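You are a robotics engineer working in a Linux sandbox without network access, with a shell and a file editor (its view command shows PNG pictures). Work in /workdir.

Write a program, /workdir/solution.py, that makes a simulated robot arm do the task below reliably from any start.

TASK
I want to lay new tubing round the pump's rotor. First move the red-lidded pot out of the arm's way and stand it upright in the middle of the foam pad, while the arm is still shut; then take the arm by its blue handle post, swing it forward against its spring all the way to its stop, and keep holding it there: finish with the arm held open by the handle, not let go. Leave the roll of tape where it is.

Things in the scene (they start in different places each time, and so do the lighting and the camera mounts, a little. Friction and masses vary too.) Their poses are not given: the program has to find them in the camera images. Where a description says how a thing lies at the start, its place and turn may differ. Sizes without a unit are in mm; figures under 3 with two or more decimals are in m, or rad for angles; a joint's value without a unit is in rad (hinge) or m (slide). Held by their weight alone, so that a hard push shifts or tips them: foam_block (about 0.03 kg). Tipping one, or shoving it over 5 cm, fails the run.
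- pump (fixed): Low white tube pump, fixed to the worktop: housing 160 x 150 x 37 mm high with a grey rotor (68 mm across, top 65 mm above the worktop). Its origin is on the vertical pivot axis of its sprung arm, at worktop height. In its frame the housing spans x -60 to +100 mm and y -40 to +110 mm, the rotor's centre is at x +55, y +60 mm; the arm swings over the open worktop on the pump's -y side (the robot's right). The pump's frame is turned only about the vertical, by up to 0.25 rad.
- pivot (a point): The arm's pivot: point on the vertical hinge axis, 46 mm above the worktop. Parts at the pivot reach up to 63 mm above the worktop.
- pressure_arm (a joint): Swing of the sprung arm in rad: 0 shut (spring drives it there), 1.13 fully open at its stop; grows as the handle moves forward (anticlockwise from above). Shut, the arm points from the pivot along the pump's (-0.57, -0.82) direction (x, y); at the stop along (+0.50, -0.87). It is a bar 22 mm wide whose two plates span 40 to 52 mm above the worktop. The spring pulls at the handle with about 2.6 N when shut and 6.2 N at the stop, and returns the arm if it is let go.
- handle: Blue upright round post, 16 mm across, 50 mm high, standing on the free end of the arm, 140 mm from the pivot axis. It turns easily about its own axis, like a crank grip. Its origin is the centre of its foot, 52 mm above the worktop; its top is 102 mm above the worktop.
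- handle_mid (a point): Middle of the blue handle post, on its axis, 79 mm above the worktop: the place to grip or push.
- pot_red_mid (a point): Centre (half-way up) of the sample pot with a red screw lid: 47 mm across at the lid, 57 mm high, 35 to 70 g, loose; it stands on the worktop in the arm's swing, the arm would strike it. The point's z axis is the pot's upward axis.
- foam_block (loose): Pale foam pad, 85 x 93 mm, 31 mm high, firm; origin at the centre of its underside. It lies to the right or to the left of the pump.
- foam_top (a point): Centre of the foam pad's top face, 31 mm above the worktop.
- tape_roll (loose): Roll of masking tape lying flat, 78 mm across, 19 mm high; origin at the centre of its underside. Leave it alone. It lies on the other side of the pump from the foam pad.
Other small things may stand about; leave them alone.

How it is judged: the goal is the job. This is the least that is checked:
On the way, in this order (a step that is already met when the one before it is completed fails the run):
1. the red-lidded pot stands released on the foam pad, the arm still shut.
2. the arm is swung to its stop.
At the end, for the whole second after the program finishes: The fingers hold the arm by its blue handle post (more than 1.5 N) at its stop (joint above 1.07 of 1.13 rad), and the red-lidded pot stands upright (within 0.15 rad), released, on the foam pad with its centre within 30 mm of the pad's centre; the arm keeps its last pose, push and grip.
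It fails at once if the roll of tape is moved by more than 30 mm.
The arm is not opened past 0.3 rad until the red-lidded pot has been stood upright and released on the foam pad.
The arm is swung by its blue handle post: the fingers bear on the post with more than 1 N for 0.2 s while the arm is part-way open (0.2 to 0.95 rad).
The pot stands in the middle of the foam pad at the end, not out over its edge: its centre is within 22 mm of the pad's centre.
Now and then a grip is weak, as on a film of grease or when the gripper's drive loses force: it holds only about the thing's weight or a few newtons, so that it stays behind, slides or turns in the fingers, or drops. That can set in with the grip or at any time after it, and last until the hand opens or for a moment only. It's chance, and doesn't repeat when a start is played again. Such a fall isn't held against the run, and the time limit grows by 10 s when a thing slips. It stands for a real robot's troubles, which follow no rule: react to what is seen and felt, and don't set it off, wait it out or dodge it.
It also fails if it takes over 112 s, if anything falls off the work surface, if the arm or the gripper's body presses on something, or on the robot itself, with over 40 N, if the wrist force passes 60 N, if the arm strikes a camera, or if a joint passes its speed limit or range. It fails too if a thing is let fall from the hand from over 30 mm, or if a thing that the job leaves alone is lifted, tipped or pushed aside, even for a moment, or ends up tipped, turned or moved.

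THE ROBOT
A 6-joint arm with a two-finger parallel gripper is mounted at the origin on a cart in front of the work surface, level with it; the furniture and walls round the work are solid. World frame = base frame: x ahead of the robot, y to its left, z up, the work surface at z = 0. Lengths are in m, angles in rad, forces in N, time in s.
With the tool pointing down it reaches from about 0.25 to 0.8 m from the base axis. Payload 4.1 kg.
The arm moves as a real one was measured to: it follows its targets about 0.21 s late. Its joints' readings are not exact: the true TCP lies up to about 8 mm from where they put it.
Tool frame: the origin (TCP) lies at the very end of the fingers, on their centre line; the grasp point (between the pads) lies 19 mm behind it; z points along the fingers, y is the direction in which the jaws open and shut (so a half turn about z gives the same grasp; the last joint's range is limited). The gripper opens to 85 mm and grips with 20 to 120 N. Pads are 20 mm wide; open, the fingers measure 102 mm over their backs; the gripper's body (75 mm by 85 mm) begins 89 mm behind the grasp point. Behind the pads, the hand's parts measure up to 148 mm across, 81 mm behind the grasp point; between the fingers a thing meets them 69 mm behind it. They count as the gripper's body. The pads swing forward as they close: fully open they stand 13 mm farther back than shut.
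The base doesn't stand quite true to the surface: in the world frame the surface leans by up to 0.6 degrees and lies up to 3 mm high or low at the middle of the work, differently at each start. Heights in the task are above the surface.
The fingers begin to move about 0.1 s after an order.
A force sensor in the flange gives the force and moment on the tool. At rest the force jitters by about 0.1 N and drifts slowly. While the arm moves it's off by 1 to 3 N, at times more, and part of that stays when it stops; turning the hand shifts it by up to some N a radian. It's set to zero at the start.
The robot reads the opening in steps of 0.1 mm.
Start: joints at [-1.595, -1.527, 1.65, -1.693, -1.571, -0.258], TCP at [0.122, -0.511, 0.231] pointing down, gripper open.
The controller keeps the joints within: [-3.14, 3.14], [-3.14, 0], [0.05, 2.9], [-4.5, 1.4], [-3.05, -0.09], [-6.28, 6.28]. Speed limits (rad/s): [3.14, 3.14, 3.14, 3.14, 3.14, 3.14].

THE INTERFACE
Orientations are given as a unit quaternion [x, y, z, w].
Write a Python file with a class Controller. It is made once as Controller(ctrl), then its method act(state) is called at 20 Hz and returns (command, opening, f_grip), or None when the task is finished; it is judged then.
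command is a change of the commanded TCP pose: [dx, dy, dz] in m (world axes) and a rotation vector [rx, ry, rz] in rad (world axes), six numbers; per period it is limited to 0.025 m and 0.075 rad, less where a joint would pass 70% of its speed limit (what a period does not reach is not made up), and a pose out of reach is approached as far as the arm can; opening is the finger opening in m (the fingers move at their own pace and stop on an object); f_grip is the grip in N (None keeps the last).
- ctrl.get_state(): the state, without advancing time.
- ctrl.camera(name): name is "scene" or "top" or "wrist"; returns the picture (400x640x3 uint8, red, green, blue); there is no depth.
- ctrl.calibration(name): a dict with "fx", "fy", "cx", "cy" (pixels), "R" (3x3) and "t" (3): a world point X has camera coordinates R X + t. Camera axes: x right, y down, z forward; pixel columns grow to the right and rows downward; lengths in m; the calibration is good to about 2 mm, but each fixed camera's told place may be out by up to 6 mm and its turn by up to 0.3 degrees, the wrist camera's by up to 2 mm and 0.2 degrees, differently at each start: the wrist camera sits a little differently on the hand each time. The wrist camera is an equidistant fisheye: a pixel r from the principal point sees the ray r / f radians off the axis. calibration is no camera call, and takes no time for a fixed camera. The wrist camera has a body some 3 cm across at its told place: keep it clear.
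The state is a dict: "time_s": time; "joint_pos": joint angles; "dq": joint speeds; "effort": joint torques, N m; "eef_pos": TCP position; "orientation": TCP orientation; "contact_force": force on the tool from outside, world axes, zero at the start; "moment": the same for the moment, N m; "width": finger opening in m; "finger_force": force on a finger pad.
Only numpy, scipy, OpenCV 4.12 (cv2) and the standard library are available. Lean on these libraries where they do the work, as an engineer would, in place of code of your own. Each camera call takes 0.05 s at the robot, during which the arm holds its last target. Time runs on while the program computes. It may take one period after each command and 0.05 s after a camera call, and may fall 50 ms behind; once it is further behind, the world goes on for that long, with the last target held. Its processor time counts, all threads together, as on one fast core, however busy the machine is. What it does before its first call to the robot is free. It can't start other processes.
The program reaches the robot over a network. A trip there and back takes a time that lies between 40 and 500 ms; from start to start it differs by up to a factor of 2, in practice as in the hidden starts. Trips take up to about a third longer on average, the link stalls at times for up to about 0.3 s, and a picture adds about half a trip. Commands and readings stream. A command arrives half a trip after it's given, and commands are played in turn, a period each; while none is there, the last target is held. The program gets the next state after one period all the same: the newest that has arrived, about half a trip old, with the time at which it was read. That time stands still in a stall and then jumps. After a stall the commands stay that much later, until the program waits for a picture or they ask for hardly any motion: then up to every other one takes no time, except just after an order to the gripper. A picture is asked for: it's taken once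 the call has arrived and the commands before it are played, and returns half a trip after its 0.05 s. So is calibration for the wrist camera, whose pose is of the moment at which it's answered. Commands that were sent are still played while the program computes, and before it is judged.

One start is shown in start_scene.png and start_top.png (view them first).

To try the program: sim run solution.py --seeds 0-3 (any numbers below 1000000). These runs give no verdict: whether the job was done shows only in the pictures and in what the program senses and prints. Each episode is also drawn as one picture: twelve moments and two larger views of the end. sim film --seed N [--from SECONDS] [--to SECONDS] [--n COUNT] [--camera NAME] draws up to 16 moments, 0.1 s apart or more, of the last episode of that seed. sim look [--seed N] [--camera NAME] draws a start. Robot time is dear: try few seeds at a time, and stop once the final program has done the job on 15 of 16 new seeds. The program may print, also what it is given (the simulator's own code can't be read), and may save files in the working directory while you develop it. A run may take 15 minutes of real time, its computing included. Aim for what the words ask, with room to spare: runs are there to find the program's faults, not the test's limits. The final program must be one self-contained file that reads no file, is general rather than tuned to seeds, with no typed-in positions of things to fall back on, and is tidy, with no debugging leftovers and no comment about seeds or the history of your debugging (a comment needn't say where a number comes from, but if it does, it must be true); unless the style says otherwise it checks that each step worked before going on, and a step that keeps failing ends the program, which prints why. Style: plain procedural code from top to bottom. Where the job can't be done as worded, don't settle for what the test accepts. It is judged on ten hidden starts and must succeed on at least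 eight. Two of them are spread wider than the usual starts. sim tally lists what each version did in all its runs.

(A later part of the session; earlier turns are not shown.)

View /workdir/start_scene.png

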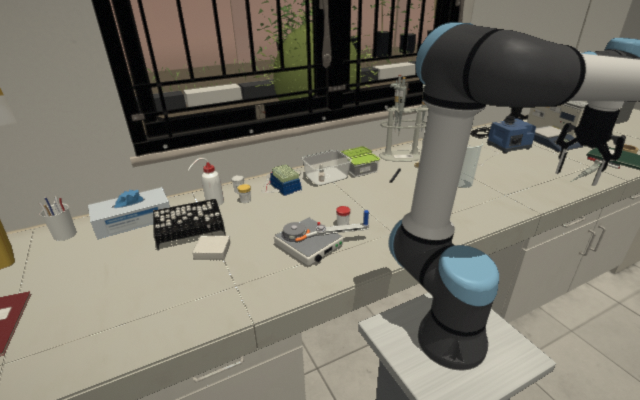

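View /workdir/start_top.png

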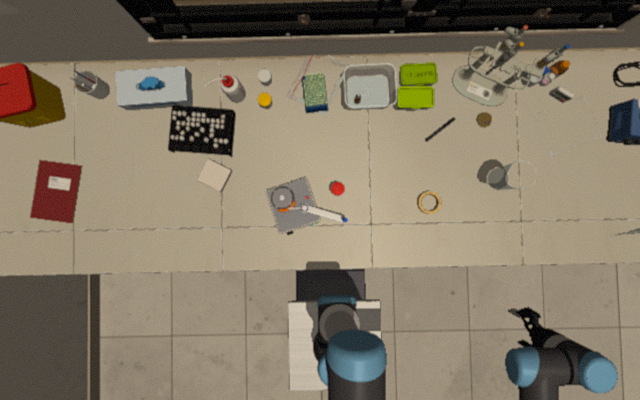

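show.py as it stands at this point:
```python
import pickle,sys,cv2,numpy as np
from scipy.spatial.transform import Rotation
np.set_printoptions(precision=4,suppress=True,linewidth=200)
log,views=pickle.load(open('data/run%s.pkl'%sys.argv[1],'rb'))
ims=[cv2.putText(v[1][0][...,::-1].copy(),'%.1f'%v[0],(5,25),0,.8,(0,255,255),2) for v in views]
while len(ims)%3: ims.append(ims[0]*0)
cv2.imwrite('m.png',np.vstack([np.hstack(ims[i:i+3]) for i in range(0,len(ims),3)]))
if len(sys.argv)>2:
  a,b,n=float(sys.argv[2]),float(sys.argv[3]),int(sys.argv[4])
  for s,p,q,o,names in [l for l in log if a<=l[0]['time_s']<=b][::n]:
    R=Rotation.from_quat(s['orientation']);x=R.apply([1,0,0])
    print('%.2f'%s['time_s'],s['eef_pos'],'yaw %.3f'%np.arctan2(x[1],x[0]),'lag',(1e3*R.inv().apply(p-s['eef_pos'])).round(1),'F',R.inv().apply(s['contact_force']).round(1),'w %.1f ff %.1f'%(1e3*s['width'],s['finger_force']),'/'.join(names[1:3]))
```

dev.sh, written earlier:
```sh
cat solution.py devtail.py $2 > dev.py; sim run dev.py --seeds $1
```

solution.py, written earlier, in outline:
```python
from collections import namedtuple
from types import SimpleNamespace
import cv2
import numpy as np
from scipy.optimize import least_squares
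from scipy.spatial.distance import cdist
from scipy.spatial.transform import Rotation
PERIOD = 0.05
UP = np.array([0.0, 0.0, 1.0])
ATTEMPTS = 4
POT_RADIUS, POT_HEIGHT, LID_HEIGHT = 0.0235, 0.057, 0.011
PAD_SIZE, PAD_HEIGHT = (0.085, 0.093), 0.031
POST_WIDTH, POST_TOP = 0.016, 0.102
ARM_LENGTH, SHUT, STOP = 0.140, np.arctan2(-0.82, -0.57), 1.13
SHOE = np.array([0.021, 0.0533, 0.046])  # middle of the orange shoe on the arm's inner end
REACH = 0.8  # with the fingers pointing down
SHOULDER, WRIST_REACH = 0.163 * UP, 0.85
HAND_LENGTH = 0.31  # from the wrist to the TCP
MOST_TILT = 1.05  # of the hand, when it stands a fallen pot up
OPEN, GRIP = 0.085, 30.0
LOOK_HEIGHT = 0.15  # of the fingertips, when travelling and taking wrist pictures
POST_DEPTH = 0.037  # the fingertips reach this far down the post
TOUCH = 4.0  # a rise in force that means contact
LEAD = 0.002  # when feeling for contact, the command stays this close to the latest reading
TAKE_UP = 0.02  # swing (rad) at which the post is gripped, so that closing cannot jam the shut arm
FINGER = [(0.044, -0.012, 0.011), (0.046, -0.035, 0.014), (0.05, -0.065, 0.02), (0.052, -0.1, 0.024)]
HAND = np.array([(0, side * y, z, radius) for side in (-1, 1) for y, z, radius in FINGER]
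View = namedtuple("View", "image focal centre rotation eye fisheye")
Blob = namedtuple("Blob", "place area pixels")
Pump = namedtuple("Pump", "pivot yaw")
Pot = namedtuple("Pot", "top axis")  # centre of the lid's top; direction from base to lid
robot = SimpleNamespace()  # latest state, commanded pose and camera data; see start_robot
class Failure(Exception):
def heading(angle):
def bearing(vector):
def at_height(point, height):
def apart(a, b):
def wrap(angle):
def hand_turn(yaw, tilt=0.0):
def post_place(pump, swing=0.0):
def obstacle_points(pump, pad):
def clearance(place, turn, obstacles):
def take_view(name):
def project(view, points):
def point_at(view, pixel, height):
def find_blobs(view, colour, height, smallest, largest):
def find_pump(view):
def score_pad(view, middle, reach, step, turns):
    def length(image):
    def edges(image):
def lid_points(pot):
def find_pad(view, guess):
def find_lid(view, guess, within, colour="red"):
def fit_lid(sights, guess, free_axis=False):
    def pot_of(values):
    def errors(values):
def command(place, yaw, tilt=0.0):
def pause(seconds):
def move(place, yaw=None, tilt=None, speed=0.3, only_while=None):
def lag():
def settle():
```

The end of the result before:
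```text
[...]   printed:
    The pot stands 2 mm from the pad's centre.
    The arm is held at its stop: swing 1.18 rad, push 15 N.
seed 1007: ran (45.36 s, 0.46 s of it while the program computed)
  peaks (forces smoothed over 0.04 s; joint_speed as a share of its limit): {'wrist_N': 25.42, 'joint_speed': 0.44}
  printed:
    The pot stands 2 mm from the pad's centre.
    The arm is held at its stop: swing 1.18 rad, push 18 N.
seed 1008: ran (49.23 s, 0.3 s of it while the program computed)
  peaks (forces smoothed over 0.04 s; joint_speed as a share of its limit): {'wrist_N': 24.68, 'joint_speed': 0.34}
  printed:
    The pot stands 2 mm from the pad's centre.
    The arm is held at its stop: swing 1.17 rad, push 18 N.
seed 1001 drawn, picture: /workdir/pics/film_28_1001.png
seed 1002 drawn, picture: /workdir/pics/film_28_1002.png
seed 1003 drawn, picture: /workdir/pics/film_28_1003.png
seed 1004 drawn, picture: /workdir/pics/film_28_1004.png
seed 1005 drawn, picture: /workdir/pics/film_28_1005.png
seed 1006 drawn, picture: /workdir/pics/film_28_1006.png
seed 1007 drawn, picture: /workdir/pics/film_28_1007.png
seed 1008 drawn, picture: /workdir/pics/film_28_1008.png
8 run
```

```bash
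cd /workdir; cat > ends.py <<'E'
import cv2,sys,glob,numpy as np
ims=[]
for s in range(int(sys.argv[1]),int(sys.argv[2])+1):
    a=cv2.imread(sorted(glob.glob(f'pics/film_*_{s}.png'))[-1]);a=np.hstack([a[675:,150:480],cv2.resize(a[745:970,720:1110],None,fx=2,fy=2)])
    ims.append(cv2.resize(cv2.putText(a,str(s),(5,30),0,1,(0,255,255),2),None,fx=.85,fy=.85))
cv2.imwrite('m.png',np.vstack([np.hstack(ims[i:i+2]) for i in range(0,len(ims),2)]))
E
python3 ends.py 1001 1008
```

View /workdir/m.png

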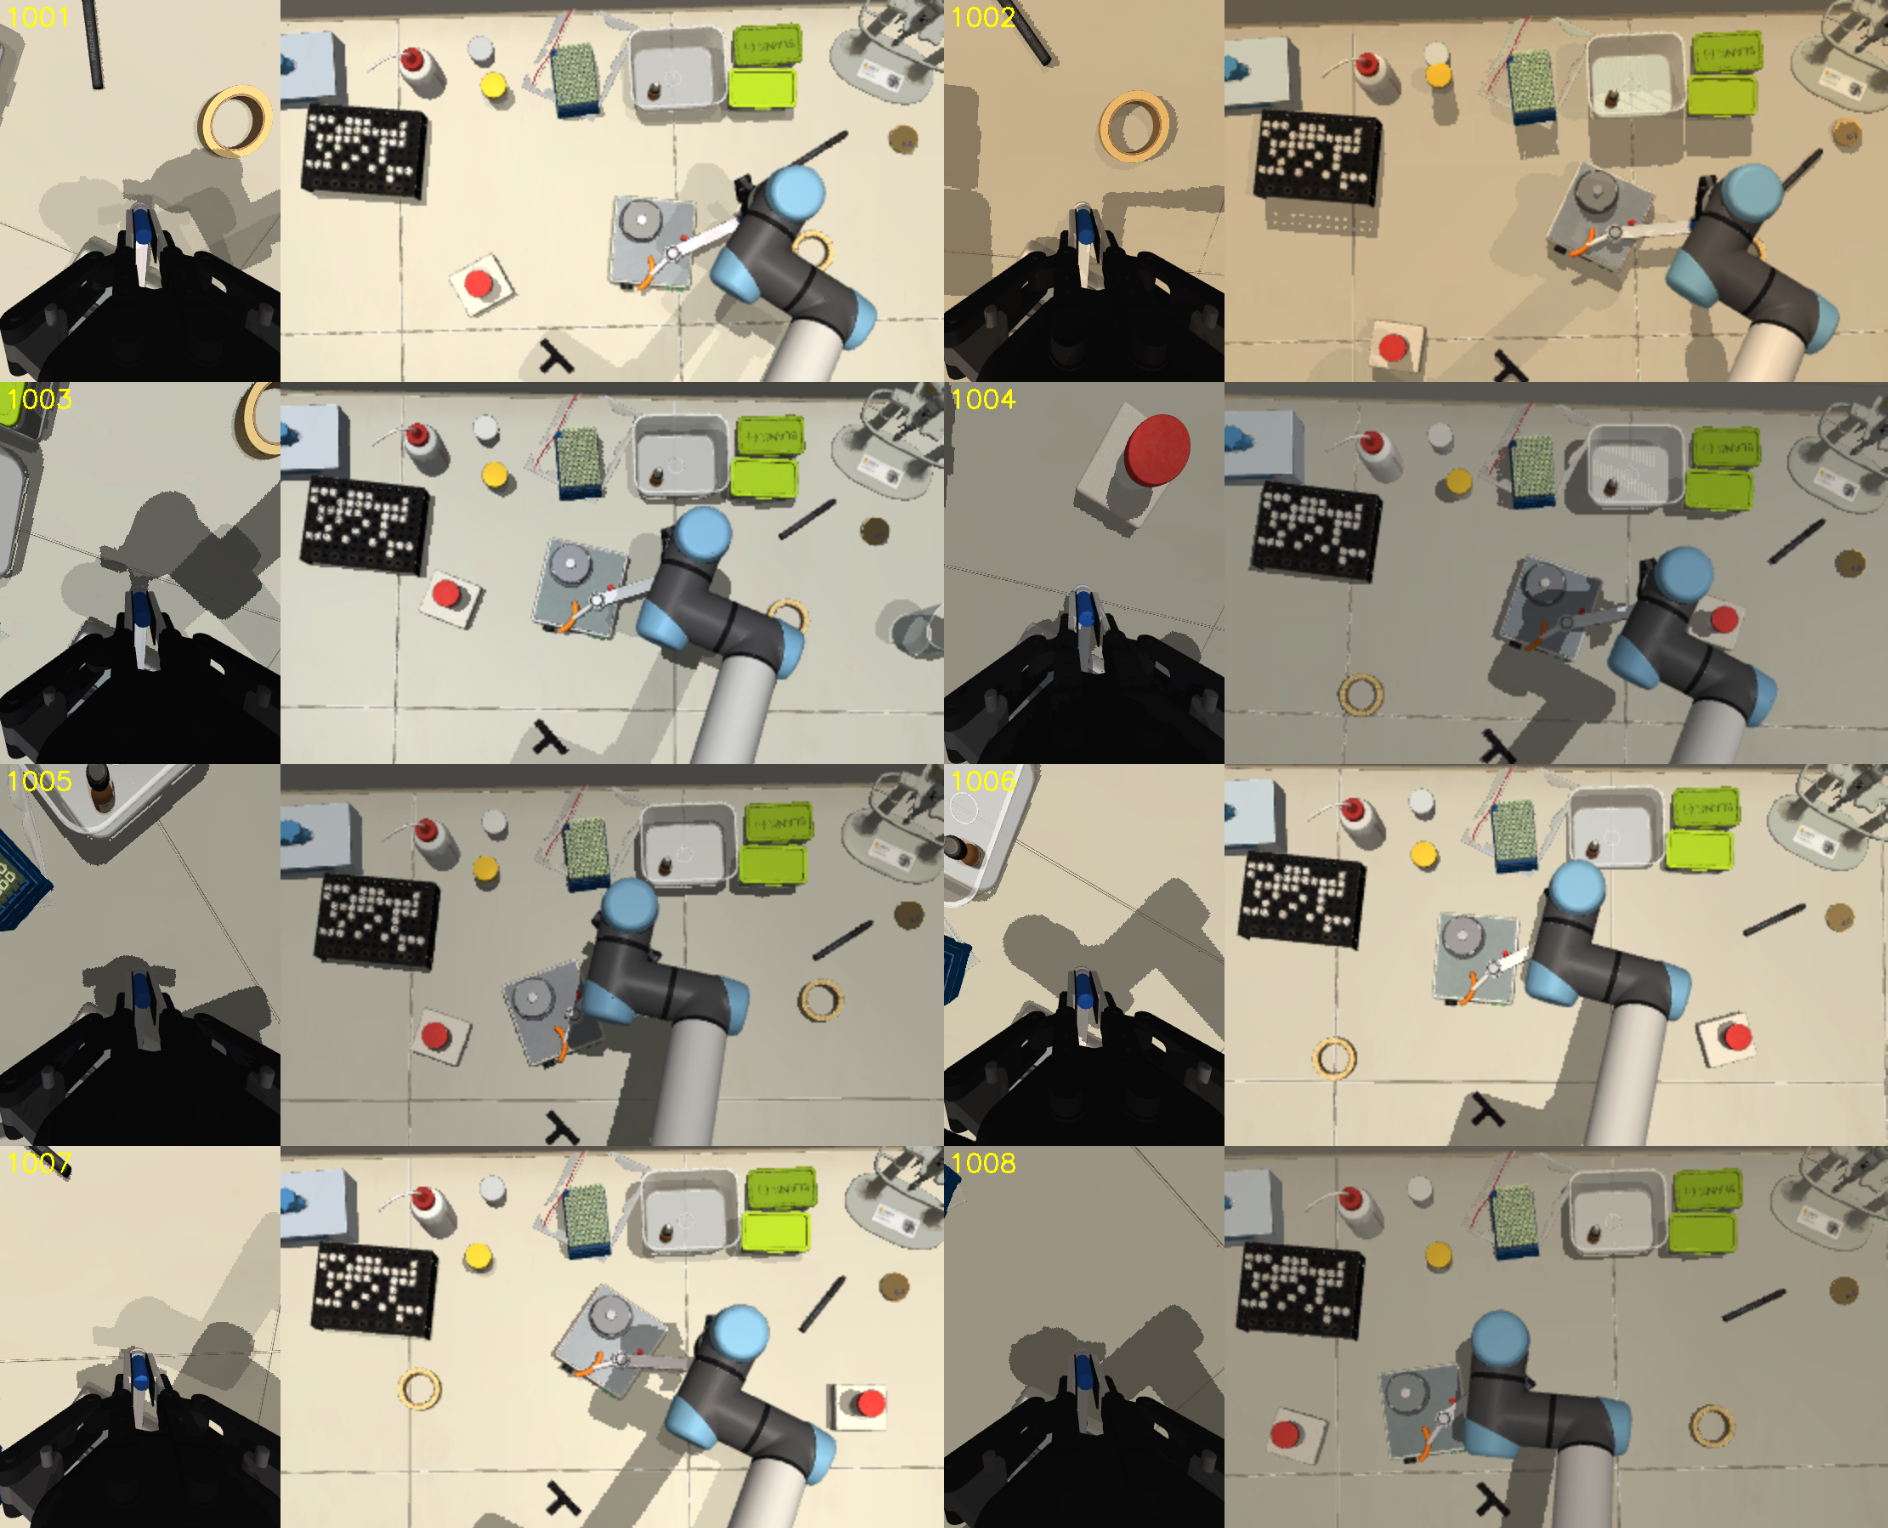

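```bash
cd /workdir; sim run solution.py --seeds 1009-1016; python3 ends.py 1009 1016
```

View /workdir/m.png

```bash
cd /workdir; for s in $(seq 61 160); do f=$(sim look --seed $s --camera top | cut -d' ' -f2); cp $f tops/$s.png; done; cat > t9.py <<'E'
import solution as S, numpy as np, cv2, pickle
np.set_printoptions(precision=3,suppress=True,linewidth=200)
log,views=pickle.load(open('data/run003.pkl','rb'));v0=S.View(*views[0][1])
rows=[]
for i in range(1,161):
    v=v0._replace(image=cv2.imread(f'tops/{i}.png')[...,::-1].copy());S.take_view=lambda n:v
    try:
        pump,lid,pads=S.survey()
        pl,sc=S.score_pad(v,S.at_height(pump.pivot,.031),.65,.003,18);s=[sc[S.apart(pl,p)<1e-4][0] for p in pads]
        ob=S.obstacle_points(pump,pads[0]);g=S.plan_grasp(S.Pot(lid,S.UP),ob);room=S.clearance(g[0],S.hand_turn(*g[1:]),ob)
        rows.append([i,pump.yaw,s[0],s[1]/s[0],room,S.apart(S.post_place(pump,1.17),0),S.apart(S.post_place(pump),0),S.apart(pads[0],S.post_place(pump,1.17)),S.apart(pads[0],0),S.apart(lid,S.post_place(pump,.79))])
        if s[0]<.3 or s[1]/s[0]>.8: print(i,s,pads[:2])
    except S.Failure as e: print(i,e)
r=np.array(rows);print(len(r));print(r.min(0));print(r.max(0))
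E
python3 t9.py
```

```text
seed 1009: ran (48.26 s, 0.61 s of it while the program computed)
  peaks (forces smoothed over 0.04 s; joint_speed as a share of its limit): {'wrist_N': 21.84, 'joint_speed': 0.3}
  printed:
    The pot stands 3 mm from the pad's centre.
    The arm is held at its stop: swing 1.16 rad, push 13 N.
seed 1010: ran (45.27 s, 0.39 s of it while the program computed)
  peaks (forces smoothed over 0.04 s; joint_speed as a share of its limit): {'wrist_N': 22.49, 'joint_speed': 0.45}
  printed:
    The pot stands 6 mm from the pad's centre.
    The arm is held at its stop: swing 1.17 rad, push 12 N.
seed 1011: ran (46.53 s, 0.34 s of it while the program computed)
  peaks (forces smoothed over 0.04 s; joint_speed as a share of its limit): {'wrist_N': 26.11, 'joint_speed': 0.36}
  printed:
    The pot stands 2 mm from the pad's centre.
    The arm is held at its stop: swing 1.16 rad, push 17 N.
seed 1012: ran (44.74 s, 0.57 s of it while the program computed)
  peaks (forces smoothed over 0.04 s; joint_speed as a share of its limit): {'wrist_N': 24.09, 'joint_speed': 0.49}
  printed:
    The pot stands 2 mm from the pad's centre.
    The arm is held at its stop: swing 1.15 rad, push 16 N.
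seed 1013: ran (46.29 s, 0.33 s of it while the program computed)
  peaks (forces smoothed over 0.04 s; joint_speed as a share of its limit): {'wrist_N': 23.22, 'joint_speed': 0.26}
  printed:
    The pot stands 3 mm from the pad's centre.
    The arm is held at its stop: swing 1.16 rad, push 19 N.
seed 1014: ran (51.23 s, 0.23 s of it while the program computed)
  peaks (forces smoothed over 0.04 s; joint_speed as a share of its limit): {'wrist_N': 19.94, 'joint_speed': 0.27}
  printed:
    The pot stands 2 mm from the pad's centre.
    The arm is held at its stop: swing 1.16 rad, push 9 N.
seed 1015: ran (64.53 s, 0.32 s of it while the program computed)
  peaks (forces smoothed over 0.04 s; joint_speed as a share of its limit): {'wrist_N': 16.36, 'joint_speed': 0.29}
  printed:
    The pot stands 4 mm from the pad's centre.
    The arm was not held at its stop.
    The arm was not held at its stop.
    The arm was not held at its stop.
    The arm was not held at its stop.
    Stopped: the arm could not be swung to its stop and held
seed 1016: ran (46.18 s, 0.32 s of it while the program computed)
  peaks (forces smoothed over 0.04 s; joint_speed as a share of its limit): {'wrist_N': 21.59, 'joint_speed': 0.36}
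  printed:
    The pot stands 2 mm from the pad's centre.
    The arm is held at its stop: swing 1.16 rad, push 14 N.
seed 1009 drawn, picture: /workdir/pics/film_36_1009.png
seed 1010 drawn, picture: /workdir/pics/film_36_1010.png
seed 1011 drawn, picture: /workdir/pics/film_36_1011.png
seed 1012 drawn, picture: /workdir/pics/film_36_1012.png
seed 1013 drawn, picture: /workdir/pics/film_36_1013.png
seed 1014 drawn, picture: /workdir/pics/film_36_1014.png
seed 1015 drawn, picture: /workdir/pics/film_36_1015.png
seed 1016 drawn, picture: /workdir/pics/film_36_1016.png
8 run
```

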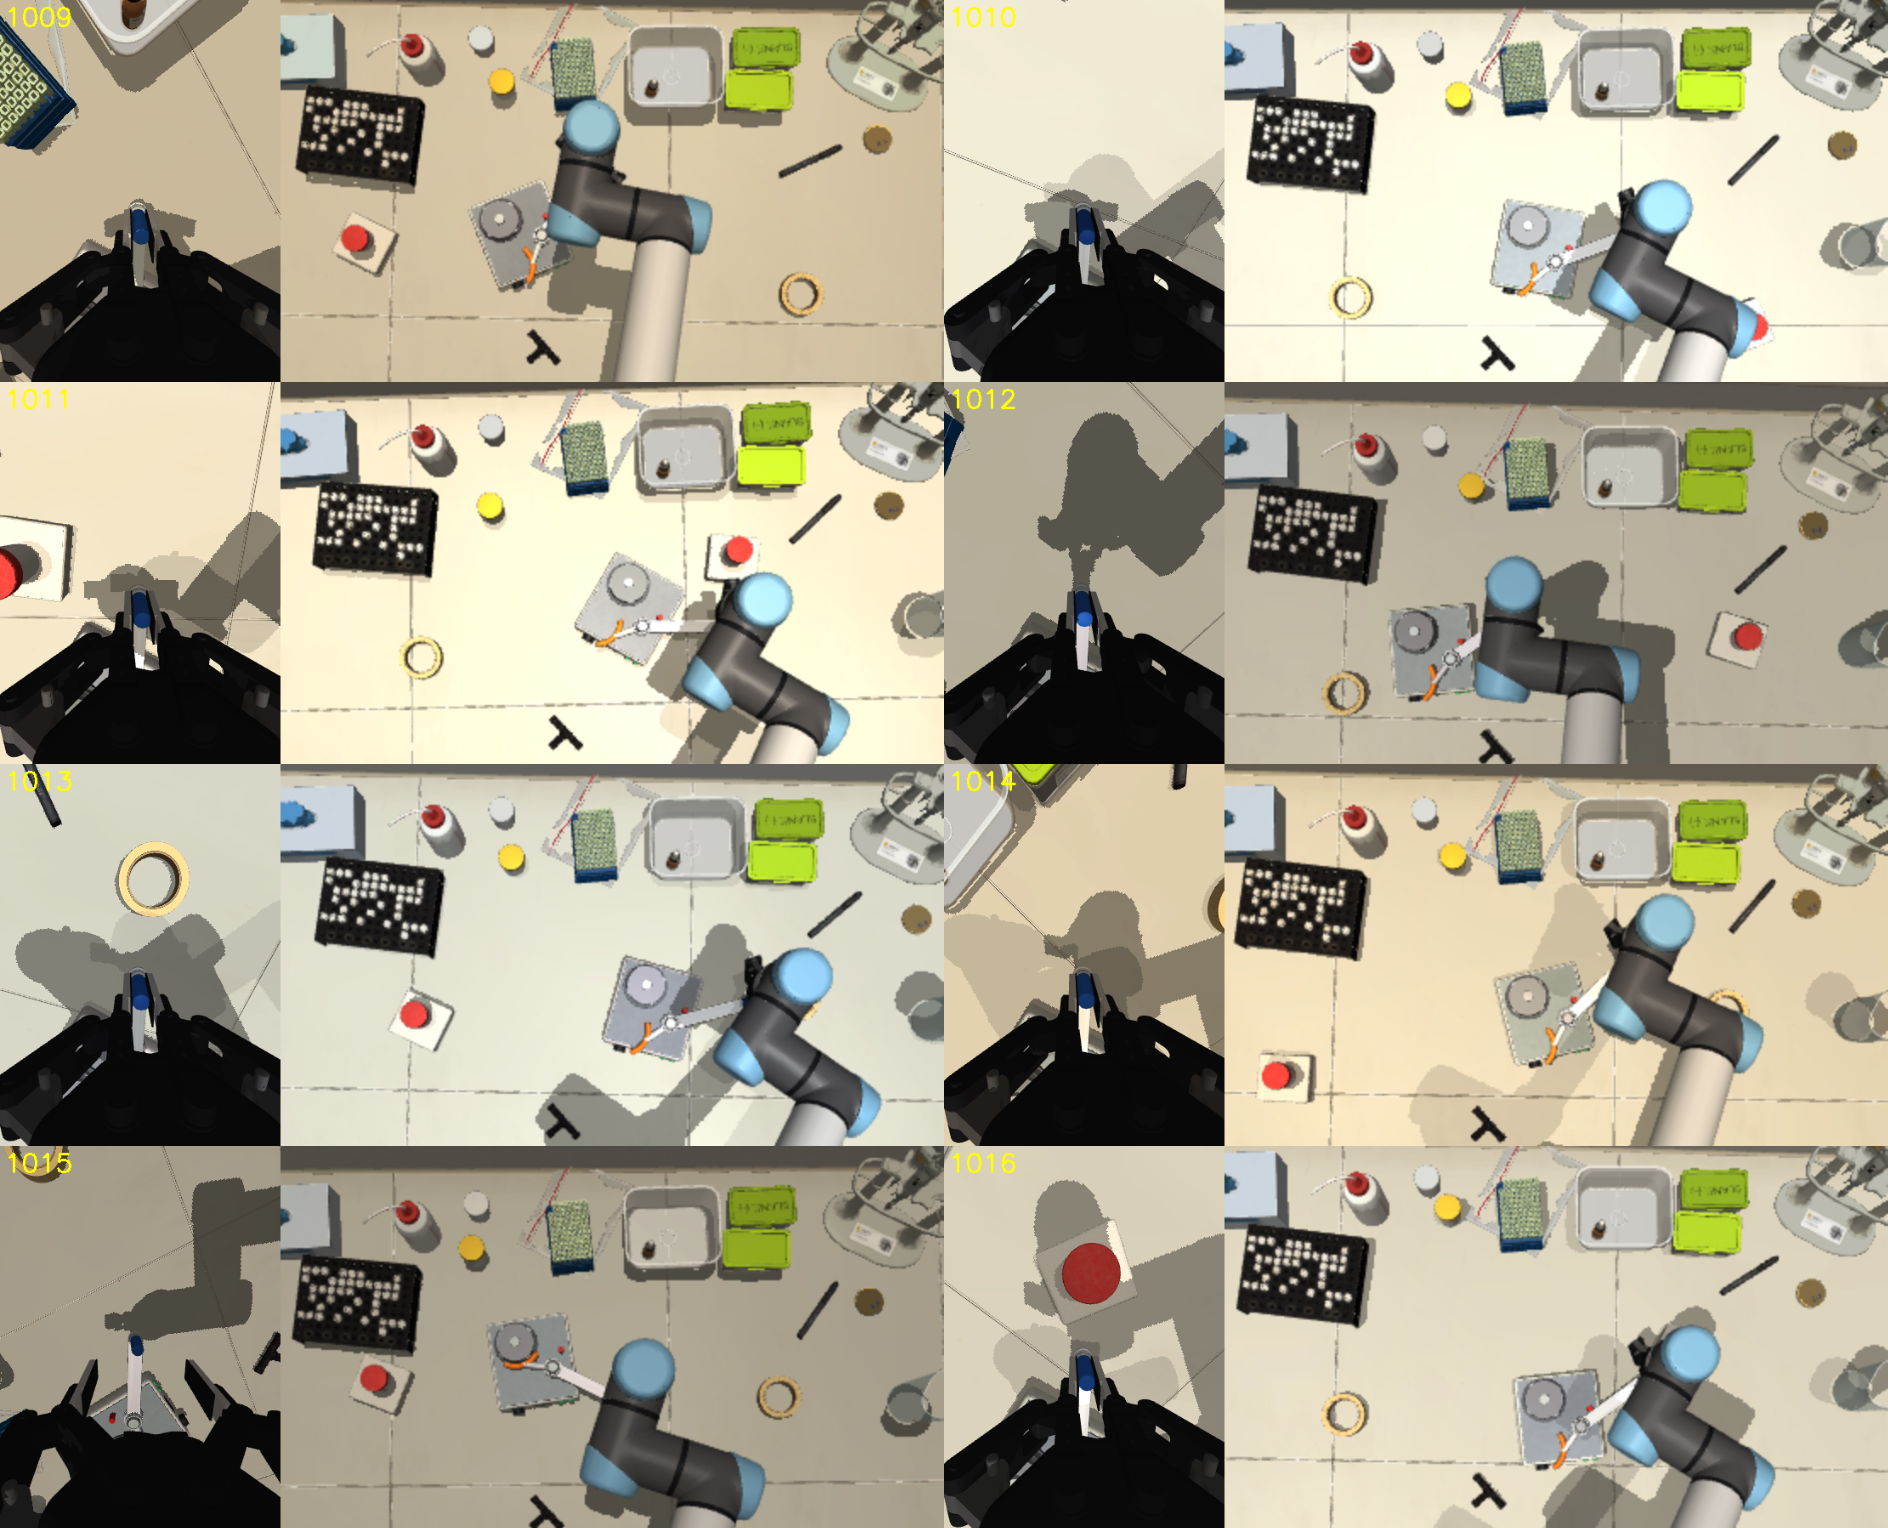

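```text
30 [np.float32(0.41946158), np.float32(0.379167), np.float32(0.24553704), np.float32(0.19461067)] [array([0.546, 0.334, 0.031]), array([ 0.213, -0.143,  0.031])]
68 [np.float32(0.478572), np.float32(0.4073896), np.float32(0.18427022), np.float32(0.17983395)] [array([0.445, 0.366, 0.031]), array([ 0.178, -0.129,  0.031])]
87 [np.float32(0.24816571), np.float32(0.20246504), np.float32(0.17685549), np.float32(0.17348093)] [array([0.559, 0.351, 0.031]), array([ 0.388, -0.354,  0.031])]
101 the top camera does not show the pump and the pot
117 [np.float32(0.27580386), np.float32(0.18687154), np.float32(0.14339823), np.float32(0.13528864)] [array([0.37 , 0.029, 0.031]), array([0.385, 0.149, 0.031])]
159
[ 1.    -0.576  0.248  0.286  0.025  0.546  0.395  0.116  0.302  0.   ]
[160.      0.747   0.537   0.904   0.056   0.772   0.621   0.675   0.723   0.026]
```

```bash
cd /workdir; sh dev.sh 1015 | tail -22; python3 show.py 020 30 44 3; python3 - <<'E'
import cv2,numpy as np,pickle,solution as S
cv2.imwrite('m1.png',np.vstack([cv2.resize(cv2.imread(f'tops/{i}.png')[110:280,150:520],None,fx=3,fy=3) for i in (87,101,117)]))
log,views=pickle.load(open('data/run003.pkl','rb'));v=S.View(*views[0][1])._replace(image=cv2.imread('tops/101.png')[...,::-1].copy())
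for c,h in (('red',.057),('orange',.046),('blue',.092)): print(c,[(b.place.round(3),round(b.area*1e6)) for b in S.find_blobs(v,c,h,1e-5,4e-3) if S.apart(b.place,0)<.75 and b.place[0]>.3])
print(S.find_pump(v))
E
```

View /workdir/m1.png

```text
      pad [0.5941 0.4061 0.031 ] [0.6046 0.3896 0.031 ] 0.70
      grasp [ 0.6473 -0.0489  0.0245] 0.00 0.00 room 0.045
      10.2 lid [ 0.6582 -0.0646  0.0592] [0. 0. 1.] 0.28 area 17.7
      grasp [ 0.6582 -0.0646  0.0267] 0.00 0.00 room 0.045
      14.3 lid [ 0.6563 -0.0671  0.06  ] [0. 0. 1.] 0.74 area 17.7
      15.8 lid [ 0.6564 -0.067   0.072 ] [0. 0. 1.] 0.46 area 18.2
      20.5 lid [0.6023 0.3869 0.1476] [0. 0. 1.] 0.63 area 17.8
      28.0 lid [0.6078 0.3882 0.0915] [0. 0. 1.] 0.25 area 17.6
      pad [0.6046 0.3896 0.0332] [0.6046 0.3911 0.0332] 0.71
    The pot stands 4 mm from the pad's centre.
       Pump(pivot=array([0.6236, 0.0767, 0.    ]), yaw=np.float64(0.11802463362694926))
    The arm was not held at its stop.
       Pump(pivot=array([0.6235, 0.0767, 0.    ]), yaw=np.float64(0.12113964729100646))
    The arm was not held at its stop.
       Pump(pivot=array([0.6234, 0.0767, 0.    ]), yaw=np.float64(0.1204361460496921))
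    The arm was not held at its stop.
       Pump(pivot=array([0.6235, 0.0767, 0.    ]), yaw=np.float64(0.12098435809089292))
    The arm was not held at its stop.
    Stopped: the arm could not be swung to its stop and held
    saved data/run020.pkl
seed 1015 drawn, picture: /workdir/pics/film_37_1015.png
1 run
30.01 [0.5601 0.1841 0.15  ] yaw -1.119 lag [94.2 25.7 -0. ] F [-0.2 -1.1 -1.5] w 85.0 ff 0.0 open_arm/look_down_on
30.16 [0.5654 0.1565 0.15  ] yaw -1.279 lag [90.1  9.7  0. ] F [-0.6 -0.1 -0.9] w 85.0 ff 0.0 open_arm/look_down_on
30.28 [0.5697 0.1342 0.15  ] yaw -1.407 lag [85.5 -1.8 -0. ] F [ 1.2 -0.2 -1.4] w 85.0 ff 0.0 open_arm/look_down_on
30.44 [0.5747 0.1077 0.15  ] yaw -1.560 lag [ 70.8 -12.4   0. ] F [0.7 0.8 1. ] w 85.0 ff 0.0 open_arm/look_down_on
30.58 [0.5788 0.0861 0.15  ] yaw -1.685 lag [ 55.8 -17.2  -0. ] F [ 0.1 -0.9  1. ] w 85.0 ff 0.0 open_arm/look_down_on
30.75 [0.583 0.064 0.15 ] yaw -1.812 lag [ 35.4 -16.   -0. ] F [1.1 0.5 0.1] w 85.0 ff 0.0 open_arm/look_down_on
30.90 [0.586  0.048  0.1499] yaw -1.904 lag [ 19.6 -11.1  -0.1] F [ 2.2 -0.3 -0.3] w 85.0 ff 0.0 open_arm/look_down_on
31.03 [0.588  0.0373 0.15  ] yaw -1.966 lag [ 9.8 -6.3 -0. ] F [ 2.  -0.5 -0.1] w 85.0 ff 0.0 open_arm/look_down_on
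31.21 [0.5895 0.0291 0.15  ] yaw -2.013 lag [ 2.7 -1.9 -0. ] F [ 1.7  0.  -0.9] w 85.0 ff 0.0 open_arm/look_down_on
31.34 [0.5899 0.0268 0.1499] yaw -2.026 lag [ 0.8 -0.6 -0.1] F [ 1.6 -0.3  0. ] w 85.0 ff 0.0 open_arm/look_down_on
31.51 [0.5901 0.026  0.15  ] yaw -2.031 lag [ 2.9 -0.4  0.6] F [1.8 0.4 0.3] w 85.0 ff 0.0 open_arm/move
32.15 [0.5901 0.0258 0.15  ] yaw -2.032 lag [33.1 -2.6  7.5] F [1.9 0.1 0.1] w 85.0 ff 0.0 open_arm/move
32.28 [0.5901 0.0258 0.15  ] yaw -2.032 lag [69.5 -5.5 15.7] F [ 1.6 -0.1  0. ] w 85.0 ff 0.0 open_arm/move
32.45 [0.5891 0.0235 0.1494] yaw -2.032 lag [76.9 -6.1 18. ] F [ 1.  -0.2 -0. ] w 85.0 ff 0.0 open_arm/move
32.60 [0.5829 0.0073 0.1455] yaw -2.034 lag [59.7 -4.5 22.6] F [ 1.5  0.2 -0.1] w 85.0 ff 0.0 open_arm/move
32.72 [ 0.575  -0.013   0.1406] yaw -2.036 lag [38.  -2.6 32.5] F [ 0.5 -0.7 -0.3] w 85.0 ff 0.0 open_arm/move
32.89 [ 0.5647 -0.0382  0.1342] yaw -2.040 lag [10.9 -0.6 43.1] F [ 2.6 -1.  -0.4] w 85.0 ff 0.0 open_arm/move
33.05 [ 0.5615 -0.0457  0.1281] yaw -2.040 lag [ 2.7  0.  51.9] F [ 1.6 -0.6 -0.4] w 85.0 ff 0.0 open_arm/move
33.20 [ 0.5608 -0.0476  0.1172] yaw -2.040 lag [ 0.7  0.2 49.4] F [2.  0.4 0.4] w 85.0 ff 0.0 open_arm/move
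33.35 [ 0.5606 -0.048   0.1022] yaw -2.040 lag [ 0.2  0.2 35. ] F [2.3 0.2 0.1] w 85.0 ff 0.0 open_arm/settle
33.48 [ 0.5605 -0.0481  0.0883] yaw -2.040 lag [ 0.1  0.2 21.2] F [ 2.2 -0.2  0. ] w 85.0 ff 0.0 open_arm/settle
33.63 [ 0.5603 -0.0481  0.0758] yaw -2.040 lag [0.  0.  8.6] F [ 2.4 -0.8 -0.1] w 85.0 ff 0.0 open_arm/settle
33.80 [ 0.5603 -0.0481  0.0692] yaw -2.040 lag [ 0.  -0.   2.1] F [ 1.6  0.1 -0.1] w 85.0 ff 0.0 open_arm/settle
33.95 [ 0.5603 -0.0481  0.0677] yaw -2.040 lag [-0.  -0.   0.5] F [ 2.6 -0.5 -0.3] w 85.0 ff 0.0 open_arm/settle
34.09 [ 0.5603 -0.0481  0.0673] yaw -2.040 lag [ 0.  -0.   0.1] F [ 2.3 -0.  -0.2] w 85.0 ff 0.0 open_arm/mean_force
34.23 [ 0.5603 -0.0481  0.0672] yaw -2.040 lag [ 0. -0.  0.] F [ 2.1  0.1 -0.6] w 85.0 ff 0.0 open_arm/mean_force
34.38 [ 0.5603 -0.0481  0.0672] yaw -2.040 lag [ 0. -0. -0.] F [ 2.  -0.1 -0.5] w 85.0 ff 0.0 open_arm/close_fingers
34.55 [ 0.5603 -0.0481  0.0671] yaw -2.040 lag [ 0. -0. -0.] F [ 2.1 -0.4 -0.5] w 85.0 ff 0.0 open_arm/close_fingers
34.70 [ 0.5603 -0.0481  0.0672] yaw -2.040 lag [ 0.  0. -0.] F [ 2.1 -0.2 -0.3] w 85.0 ff 0.0 open_arm/close_fingers
34.83 [ 0.5603 -0.0481  0.0671] yaw -2.040 lag [ 0.  0. -0.] F [ 1.9 -0.1 -0.4] w 67.8 ff 0.0 open_arm/close_fingers
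34.98 [ 0.5603 -0.0481  0.0671] yaw -2.040 lag [ 0. -0. -0.] F [ 2.1 -0.5 -0.5] w 45.4 ff 0.0 open_arm/close_fingers
35.15 [ 0.5603 -0.0481  0.0671] yaw -2.040 lag [ 0. -0. -0.] F [ 2.1 -0.1 -0.4] w 19.1 ff 0.0 open_arm/close_fingers
35.30 [ 0.5608 -0.0484  0.0674] yaw -2.040 lag [-0.   0.6  0.3] F [ 1.8 -5.1  0.2] w 14.3 ff 32.6 open_arm/close_fingers
35.45 [ 0.5608 -0.0484  0.0674] yaw -2.040 lag [-0.   0.6  0.3] F [ 1.8 -5.3  0.4] w 14.3 ff 32.6 open_arm/close_fingers
35.60 [ 0.5608 -0.0484  0.0674] yaw -2.040 lag [-0.  -0.9  0.2] F [ 1.7 -5.4  0.4] w 14.3 ff 32.6 open_arm/swing_to_stop
35.75 [ 0.5608 -0.0484  0.0674] yaw -2.040 lag [-0.1 -4.3  0.2] F [ 1.6 -5.   0.7] w 14.3 ff 32.6 open_arm/swing_to_stop
35.89 [ 0.5609 -0.0484  0.0674] yaw -2.040 lag [-0.3 -8.9  0.3] F [ 2.2 -5.4  0.5] w 14.3 ff 32.6 open_arm/swing_to_stop
36.04 [ 0.5612 -0.0486  0.0674] yaw -2.036 lag [ -0.7 -13.7   0.2] F [ 2.1 -1.2 -1.6] w 14.3 ff 32.8 open_arm/swing_to_stop
36.20 [ 0.5629 -0.0494  0.0673] yaw -2.019 lag [-0.3 -8.7  0.2] F [ 3.3  2.2 -4.2] w 14.3 ff 33.2 open_arm/swing_to_stop
36.33 [ 0.5658 -0.0508  0.0674] yaw -1.996 lag [-0.   1.9  0.2] F [ 1.9  3.  -5. ] w 14.3 ff 33.2 open_arm/swing_to_stop
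36.50 [ 0.5706 -0.0529  0.0674] yaw -1.959 lag [-0.5 11.3  0.2] F [ 3.   2.3 -4.6] w 14.3 ff 33.2 open_arm/swing_to_stop
36.64 [ 0.5721 -0.0535  0.0674] yaw -1.949 lag [-0.6 13.   0.3] F [ 2.7  2.2 -4.1] w 14.3 ff 33.3 open_arm/swing_to_stop
36.77 [ 0.5691 -0.0522  0.0674] yaw -1.972 lag [-0.3  9.7  0.2] F [ 1.8  2.  -2.8] w 14.3 ff 33.2 open_arm/swing_to_stop
36.92 [ 0.5636 -0.0497  0.0673] yaw -2.014 lag [0.  3.7 0.2] F [ 2.2  2.5 -3.2] w 14.3 ff 33.2 open_arm/let_go
37.10 [ 0.5612 -0.0485  0.0674] yaw -2.034 lag [0.  1.  0.2] F [ 1.3 -1.8 -0.4] w 14.3 ff 32.7 open_arm/let_go
37.25 [ 0.5609 -0.0484  0.0674] yaw -2.039 lag [0.1 0.7 0.3] F [ 1.4 -4.6  1.4] w 14.3 ff 32.5 open_arm/let_go
37.39 [ 0.5604 -0.0481  0.0671] yaw -2.040 lag [ 0.   0.1 -0. ] F [ 1.9 -0.6  0.5] w 26.5 ff 0.0 open_arm/let_go
37.55 [ 0.5603 -0.0481  0.0671] yaw -2.040 lag [ 0.  0. -0.] F [ 2.1 -0.3  0.2] w 50.2 ff 0.0 open_arm/let_go
37.69 [ 0.5603 -0.0481  0.0671] yaw -2.040 lag [ 0.  0. -0.] F [ 2.1 -0.5  0.1] w 71.5 ff 0.0 open_arm/let_go
37.84 [ 0.5603 -0.0481  0.0671] yaw -2.040 lag [  0.   -0.  -11.2] F [ 2.  -0.6  0. ] w 85.0 ff 0.0 open_arm/let_go
37.99 [ 0.5603 -0.0481  0.0671] yaw -2.040 lag [  0.   -0.  -36.7] F [ 1.9 -0.5  0. ] w 85.0 ff 0.0 open_arm/let_go
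38.14 [ 0.5603 -0.0481  0.0672] yaw -2.040 lag [  0.   -0.  -64.1] F [ 1.9 -0.5  0.3] w 85.0 ff 0.0 open_arm/let_go
38.28 [ 0.5601 -0.0481  0.071 ] yaw -2.040 lag [ -0.   -0.1 -77.6] F [ 1.3 -0.6  1.7] w 85.0 ff 0.0 open_arm/let_go
38.43 [ 0.5603 -0.0481  0.0864] yaw -2.040 lag [-10.4   1.7 -63.6] F [ 1.9 -0.3  0.4] w 85.0 ff 0.0 open_arm/look_down_on
38.59 [ 0.5607 -0.0483  0.1117] yaw -2.040 lag [-48.1   7.8 -38.3] F [2.3 0.3 1.2] w 85.0 ff 0.0 open_arm/look_down_on
38.75 [ 0.5608 -0.0483  0.1351] yaw -2.040 lag [-79.7  12.7 -14.9] F [ 1.4 -0.4  0.8] w 85.0 ff 0.0 open_arm/look_down_on
38.88 [ 0.5617 -0.0452  0.1451] yaw -2.041 lag [-79.4  12.6  -4.9] F [ 3.  -0.8 -0. ] w 85.0 ff 0.0 open_arm/look_down_on
39.05 [ 0.5693 -0.0225  0.1489] yaw -2.047 lag [-55.7   9.4  -1.1] F [ 2.4 -0.1  0. ] w 85.0 ff 0.0 open_arm/look_down_on
39.20 [0.5792 0.0074 0.1498] yaw -2.054 lag [-24.5   4.7  -0.2] F [ 1.3 -0.1  0.7] w 85.0 ff 0.0 open_arm/look_down_on
39.35 [0.5844 0.0244 0.1499] yaw -2.058 lag [-7.1  1.4 -0. ] F [ 2.3 -0.4  0.3] w 85.0 ff 0.0 open_arm/look_down_on
39.50 [0.5859 0.0295 0.15  ] yaw -2.059 lag [-1.8  0.4 -0. ] F [ 1.8 -0.4 -0.1] w 85.0 ff 0.0 open_arm/look_down_on
39.64 [0.5863 0.0308 0.1499] yaw -2.060 lag [ 2.3 -0.4  0.6] F [ 2.  -0.6 -0.1] w 85.0 ff 0.0 open_arm/move
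40.27 [0.5864 0.0313 0.15  ] yaw -2.060 lag [34.4 -6.1  7.5] F [ 2.1 -0.5 -0.2] w 85.0 ff 0.0 open_arm/move
40.43 [0.5864 0.0313 0.15  ] yaw -2.060 lag [ 72.1 -12.8  15.7] F [ 2.2 -0.1 -0.2] w 85.0 ff 0.0 open_arm/move
40.58 [0.5858 0.0292 0.1495] yaw -2.059 lag [ 80.3 -14.1  18.1] F [ 1.1  0.4 -0.3] w 85.0 ff 0.0 open_arm/move
40.73 [0.5807 0.0127 0.1458] yaw -2.054 lag [ 63.5 -10.6  22.9] F [ 1.2 -0.9 -1.2] w 85.0 ff 0.0 open_arm/move
40.87 [ 0.5723 -0.014   0.1398] yaw -2.047 lag [36.  -5.3 31.7] F [ 1.5 -1.6 -0. ] w 85.0 ff 0.0 open_arm/move
41.02 [ 0.5646 -0.0373  0.1343] yaw -2.041 lag [11.7 -1.4 43.2] F [ 2.8 -0.5 -0.7] w 85.0 ff 0.0 open_arm/move
41.17 [ 0.5617 -0.0457  0.1281] yaw -2.038 lag [ 2.9 -0.2 51.9] F [ 2.1 -0.8 -1.2] w 85.0 ff 0.0 open_arm/move
41.33 [ 0.561  -0.0477  0.1178] yaw -2.037 lag [ 0.8  0.1 50. ] F [ 2.8 -0.4 -0.6] w 85.0 ff 0.0 open_arm/move
41.45 [ 0.5608 -0.0482  0.1062] yaw -2.037 lag [ 0.3  0.2 39. ] F [ 1.4 -0.2 -0.4] w 85.0 ff 0.0 open_arm/settle
41.63 [ 0.5607 -0.0484  0.0875] yaw -2.037 lag [ 0.1  0.1 20.3] F [ 1.8  0.3 -0.1] w 85.0 ff 0.0 open_arm/settle
41.76 [ 0.5606 -0.0484  0.0769] yaw -2.037 lag [0.  0.1 9.7] F [ 1.2 -1.1 -0.4] w 85.0 ff 0.0 open_arm/settle
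41.93 [ 0.5605 -0.0484  0.0694] yaw -2.037 lag [-0.  -0.   2.3] F [ 2.  -0.8  0.5] w 85.0 ff 0.0 open_arm/settle
42.08 [ 0.5605 -0.0484  0.0677] yaw -2.037 lag [ 0.  -0.   0.6] F [ 2.4 -0.2 -0. ] w 85.0 ff 0.0 open_arm/mean_force
42.23 [ 0.5606 -0.0484  0.0673] yaw -2.037 lag [ 0.  -0.   0.1] F [ 2.3 -0.3 -0.4] w 85.0 ff 0.0 open_arm/mean_force
42.38 [ 0.5606 -0.0484  0.0672] yaw -2.037 lag [-0.  0.  0.] F [ 2.  -0.3 -0.7] w 85.0 ff 0.0 open_arm/close_fingers
42.52 [ 0.5606 -0.0484  0.0672] yaw -2.037 lag [0. 0. 0.] F [ 1.8 -0.5 -0.7] w 85.0 ff 0.0 open_arm/close_fingers
42.67 [ 0.5606 -0.0484  0.0671] yaw -2.037 lag [ 0.  0. -0.] F [ 2.2 -0.1 -0.5] w 85.0 ff 0.0 open_arm/close_fingers
42.82 [ 0.5606 -0.0484  0.0672] yaw -2.037 lag [ 0. -0.  0.] F [ 1.8 -0.5 -0.4] w 82.6 ff 0.0 open_arm/close_fingers
42.98 [ 0.5606 -0.0484  0.0672] yaw -2.037 lag [ 0. -0. -0.] F [ 1.7 -0.2 -0.6] w 59.1 ff 0.0 open_arm/close_fingers
43.12 [ 0.5606 -0.0484  0.0672] yaw -2.037 lag [ 0. -0. -0.] F [ 2.2 -0.2 -0.4] w 36.6 ff 0.0 open_arm/close_fingers
43.27 [ 0.5608 -0.0485  0.0673] yaw -2.037 lag [0.  0.3 0.1] F [ 2.3 -5.6 -1.8] w 14.4 ff 28.0 open_arm/close_fingers
43.42 [ 0.561  -0.0486  0.0674] yaw -2.037 lag [0.  0.5 0.2] F [ 1.5 -3.8  0.5] w 14.3 ff 32.5 open_arm/close_fingers
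43.55 [ 0.561  -0.0486  0.0674] yaw -2.037 lag [-0.   0.5  0.2] F [ 1.7 -3.9  0.9] w 14.3 ff 32.5 open_arm/close_fingers
43.73 [ 0.561  -0.0486  0.0674] yaw -2.037 lag [-0.  -2.   0.2] F [ 1.6 -3.8  0.3] w 14.3 ff 32.5 open_arm/swing_to_stop
43.86 [ 0.561  -0.0486  0.0674] yaw -2.037 lag [-0.2 -5.8  0.2] F [ 1.6 -4.1  0.2] w 14.3 ff 32.5 open_arm/swing_to_stop
red [(array([ 0.677, -0.05 ,  0.057]), 1528), (array([0.681, 0.051, 0.057]), 66)]
orange [(array([0.675, 0.103, 0.046]), 168), (array([0.665, 0.138, 0.046]), 291)]
blue [(array([ 0.579, -0.049,  0.092]), 219)]
None
```

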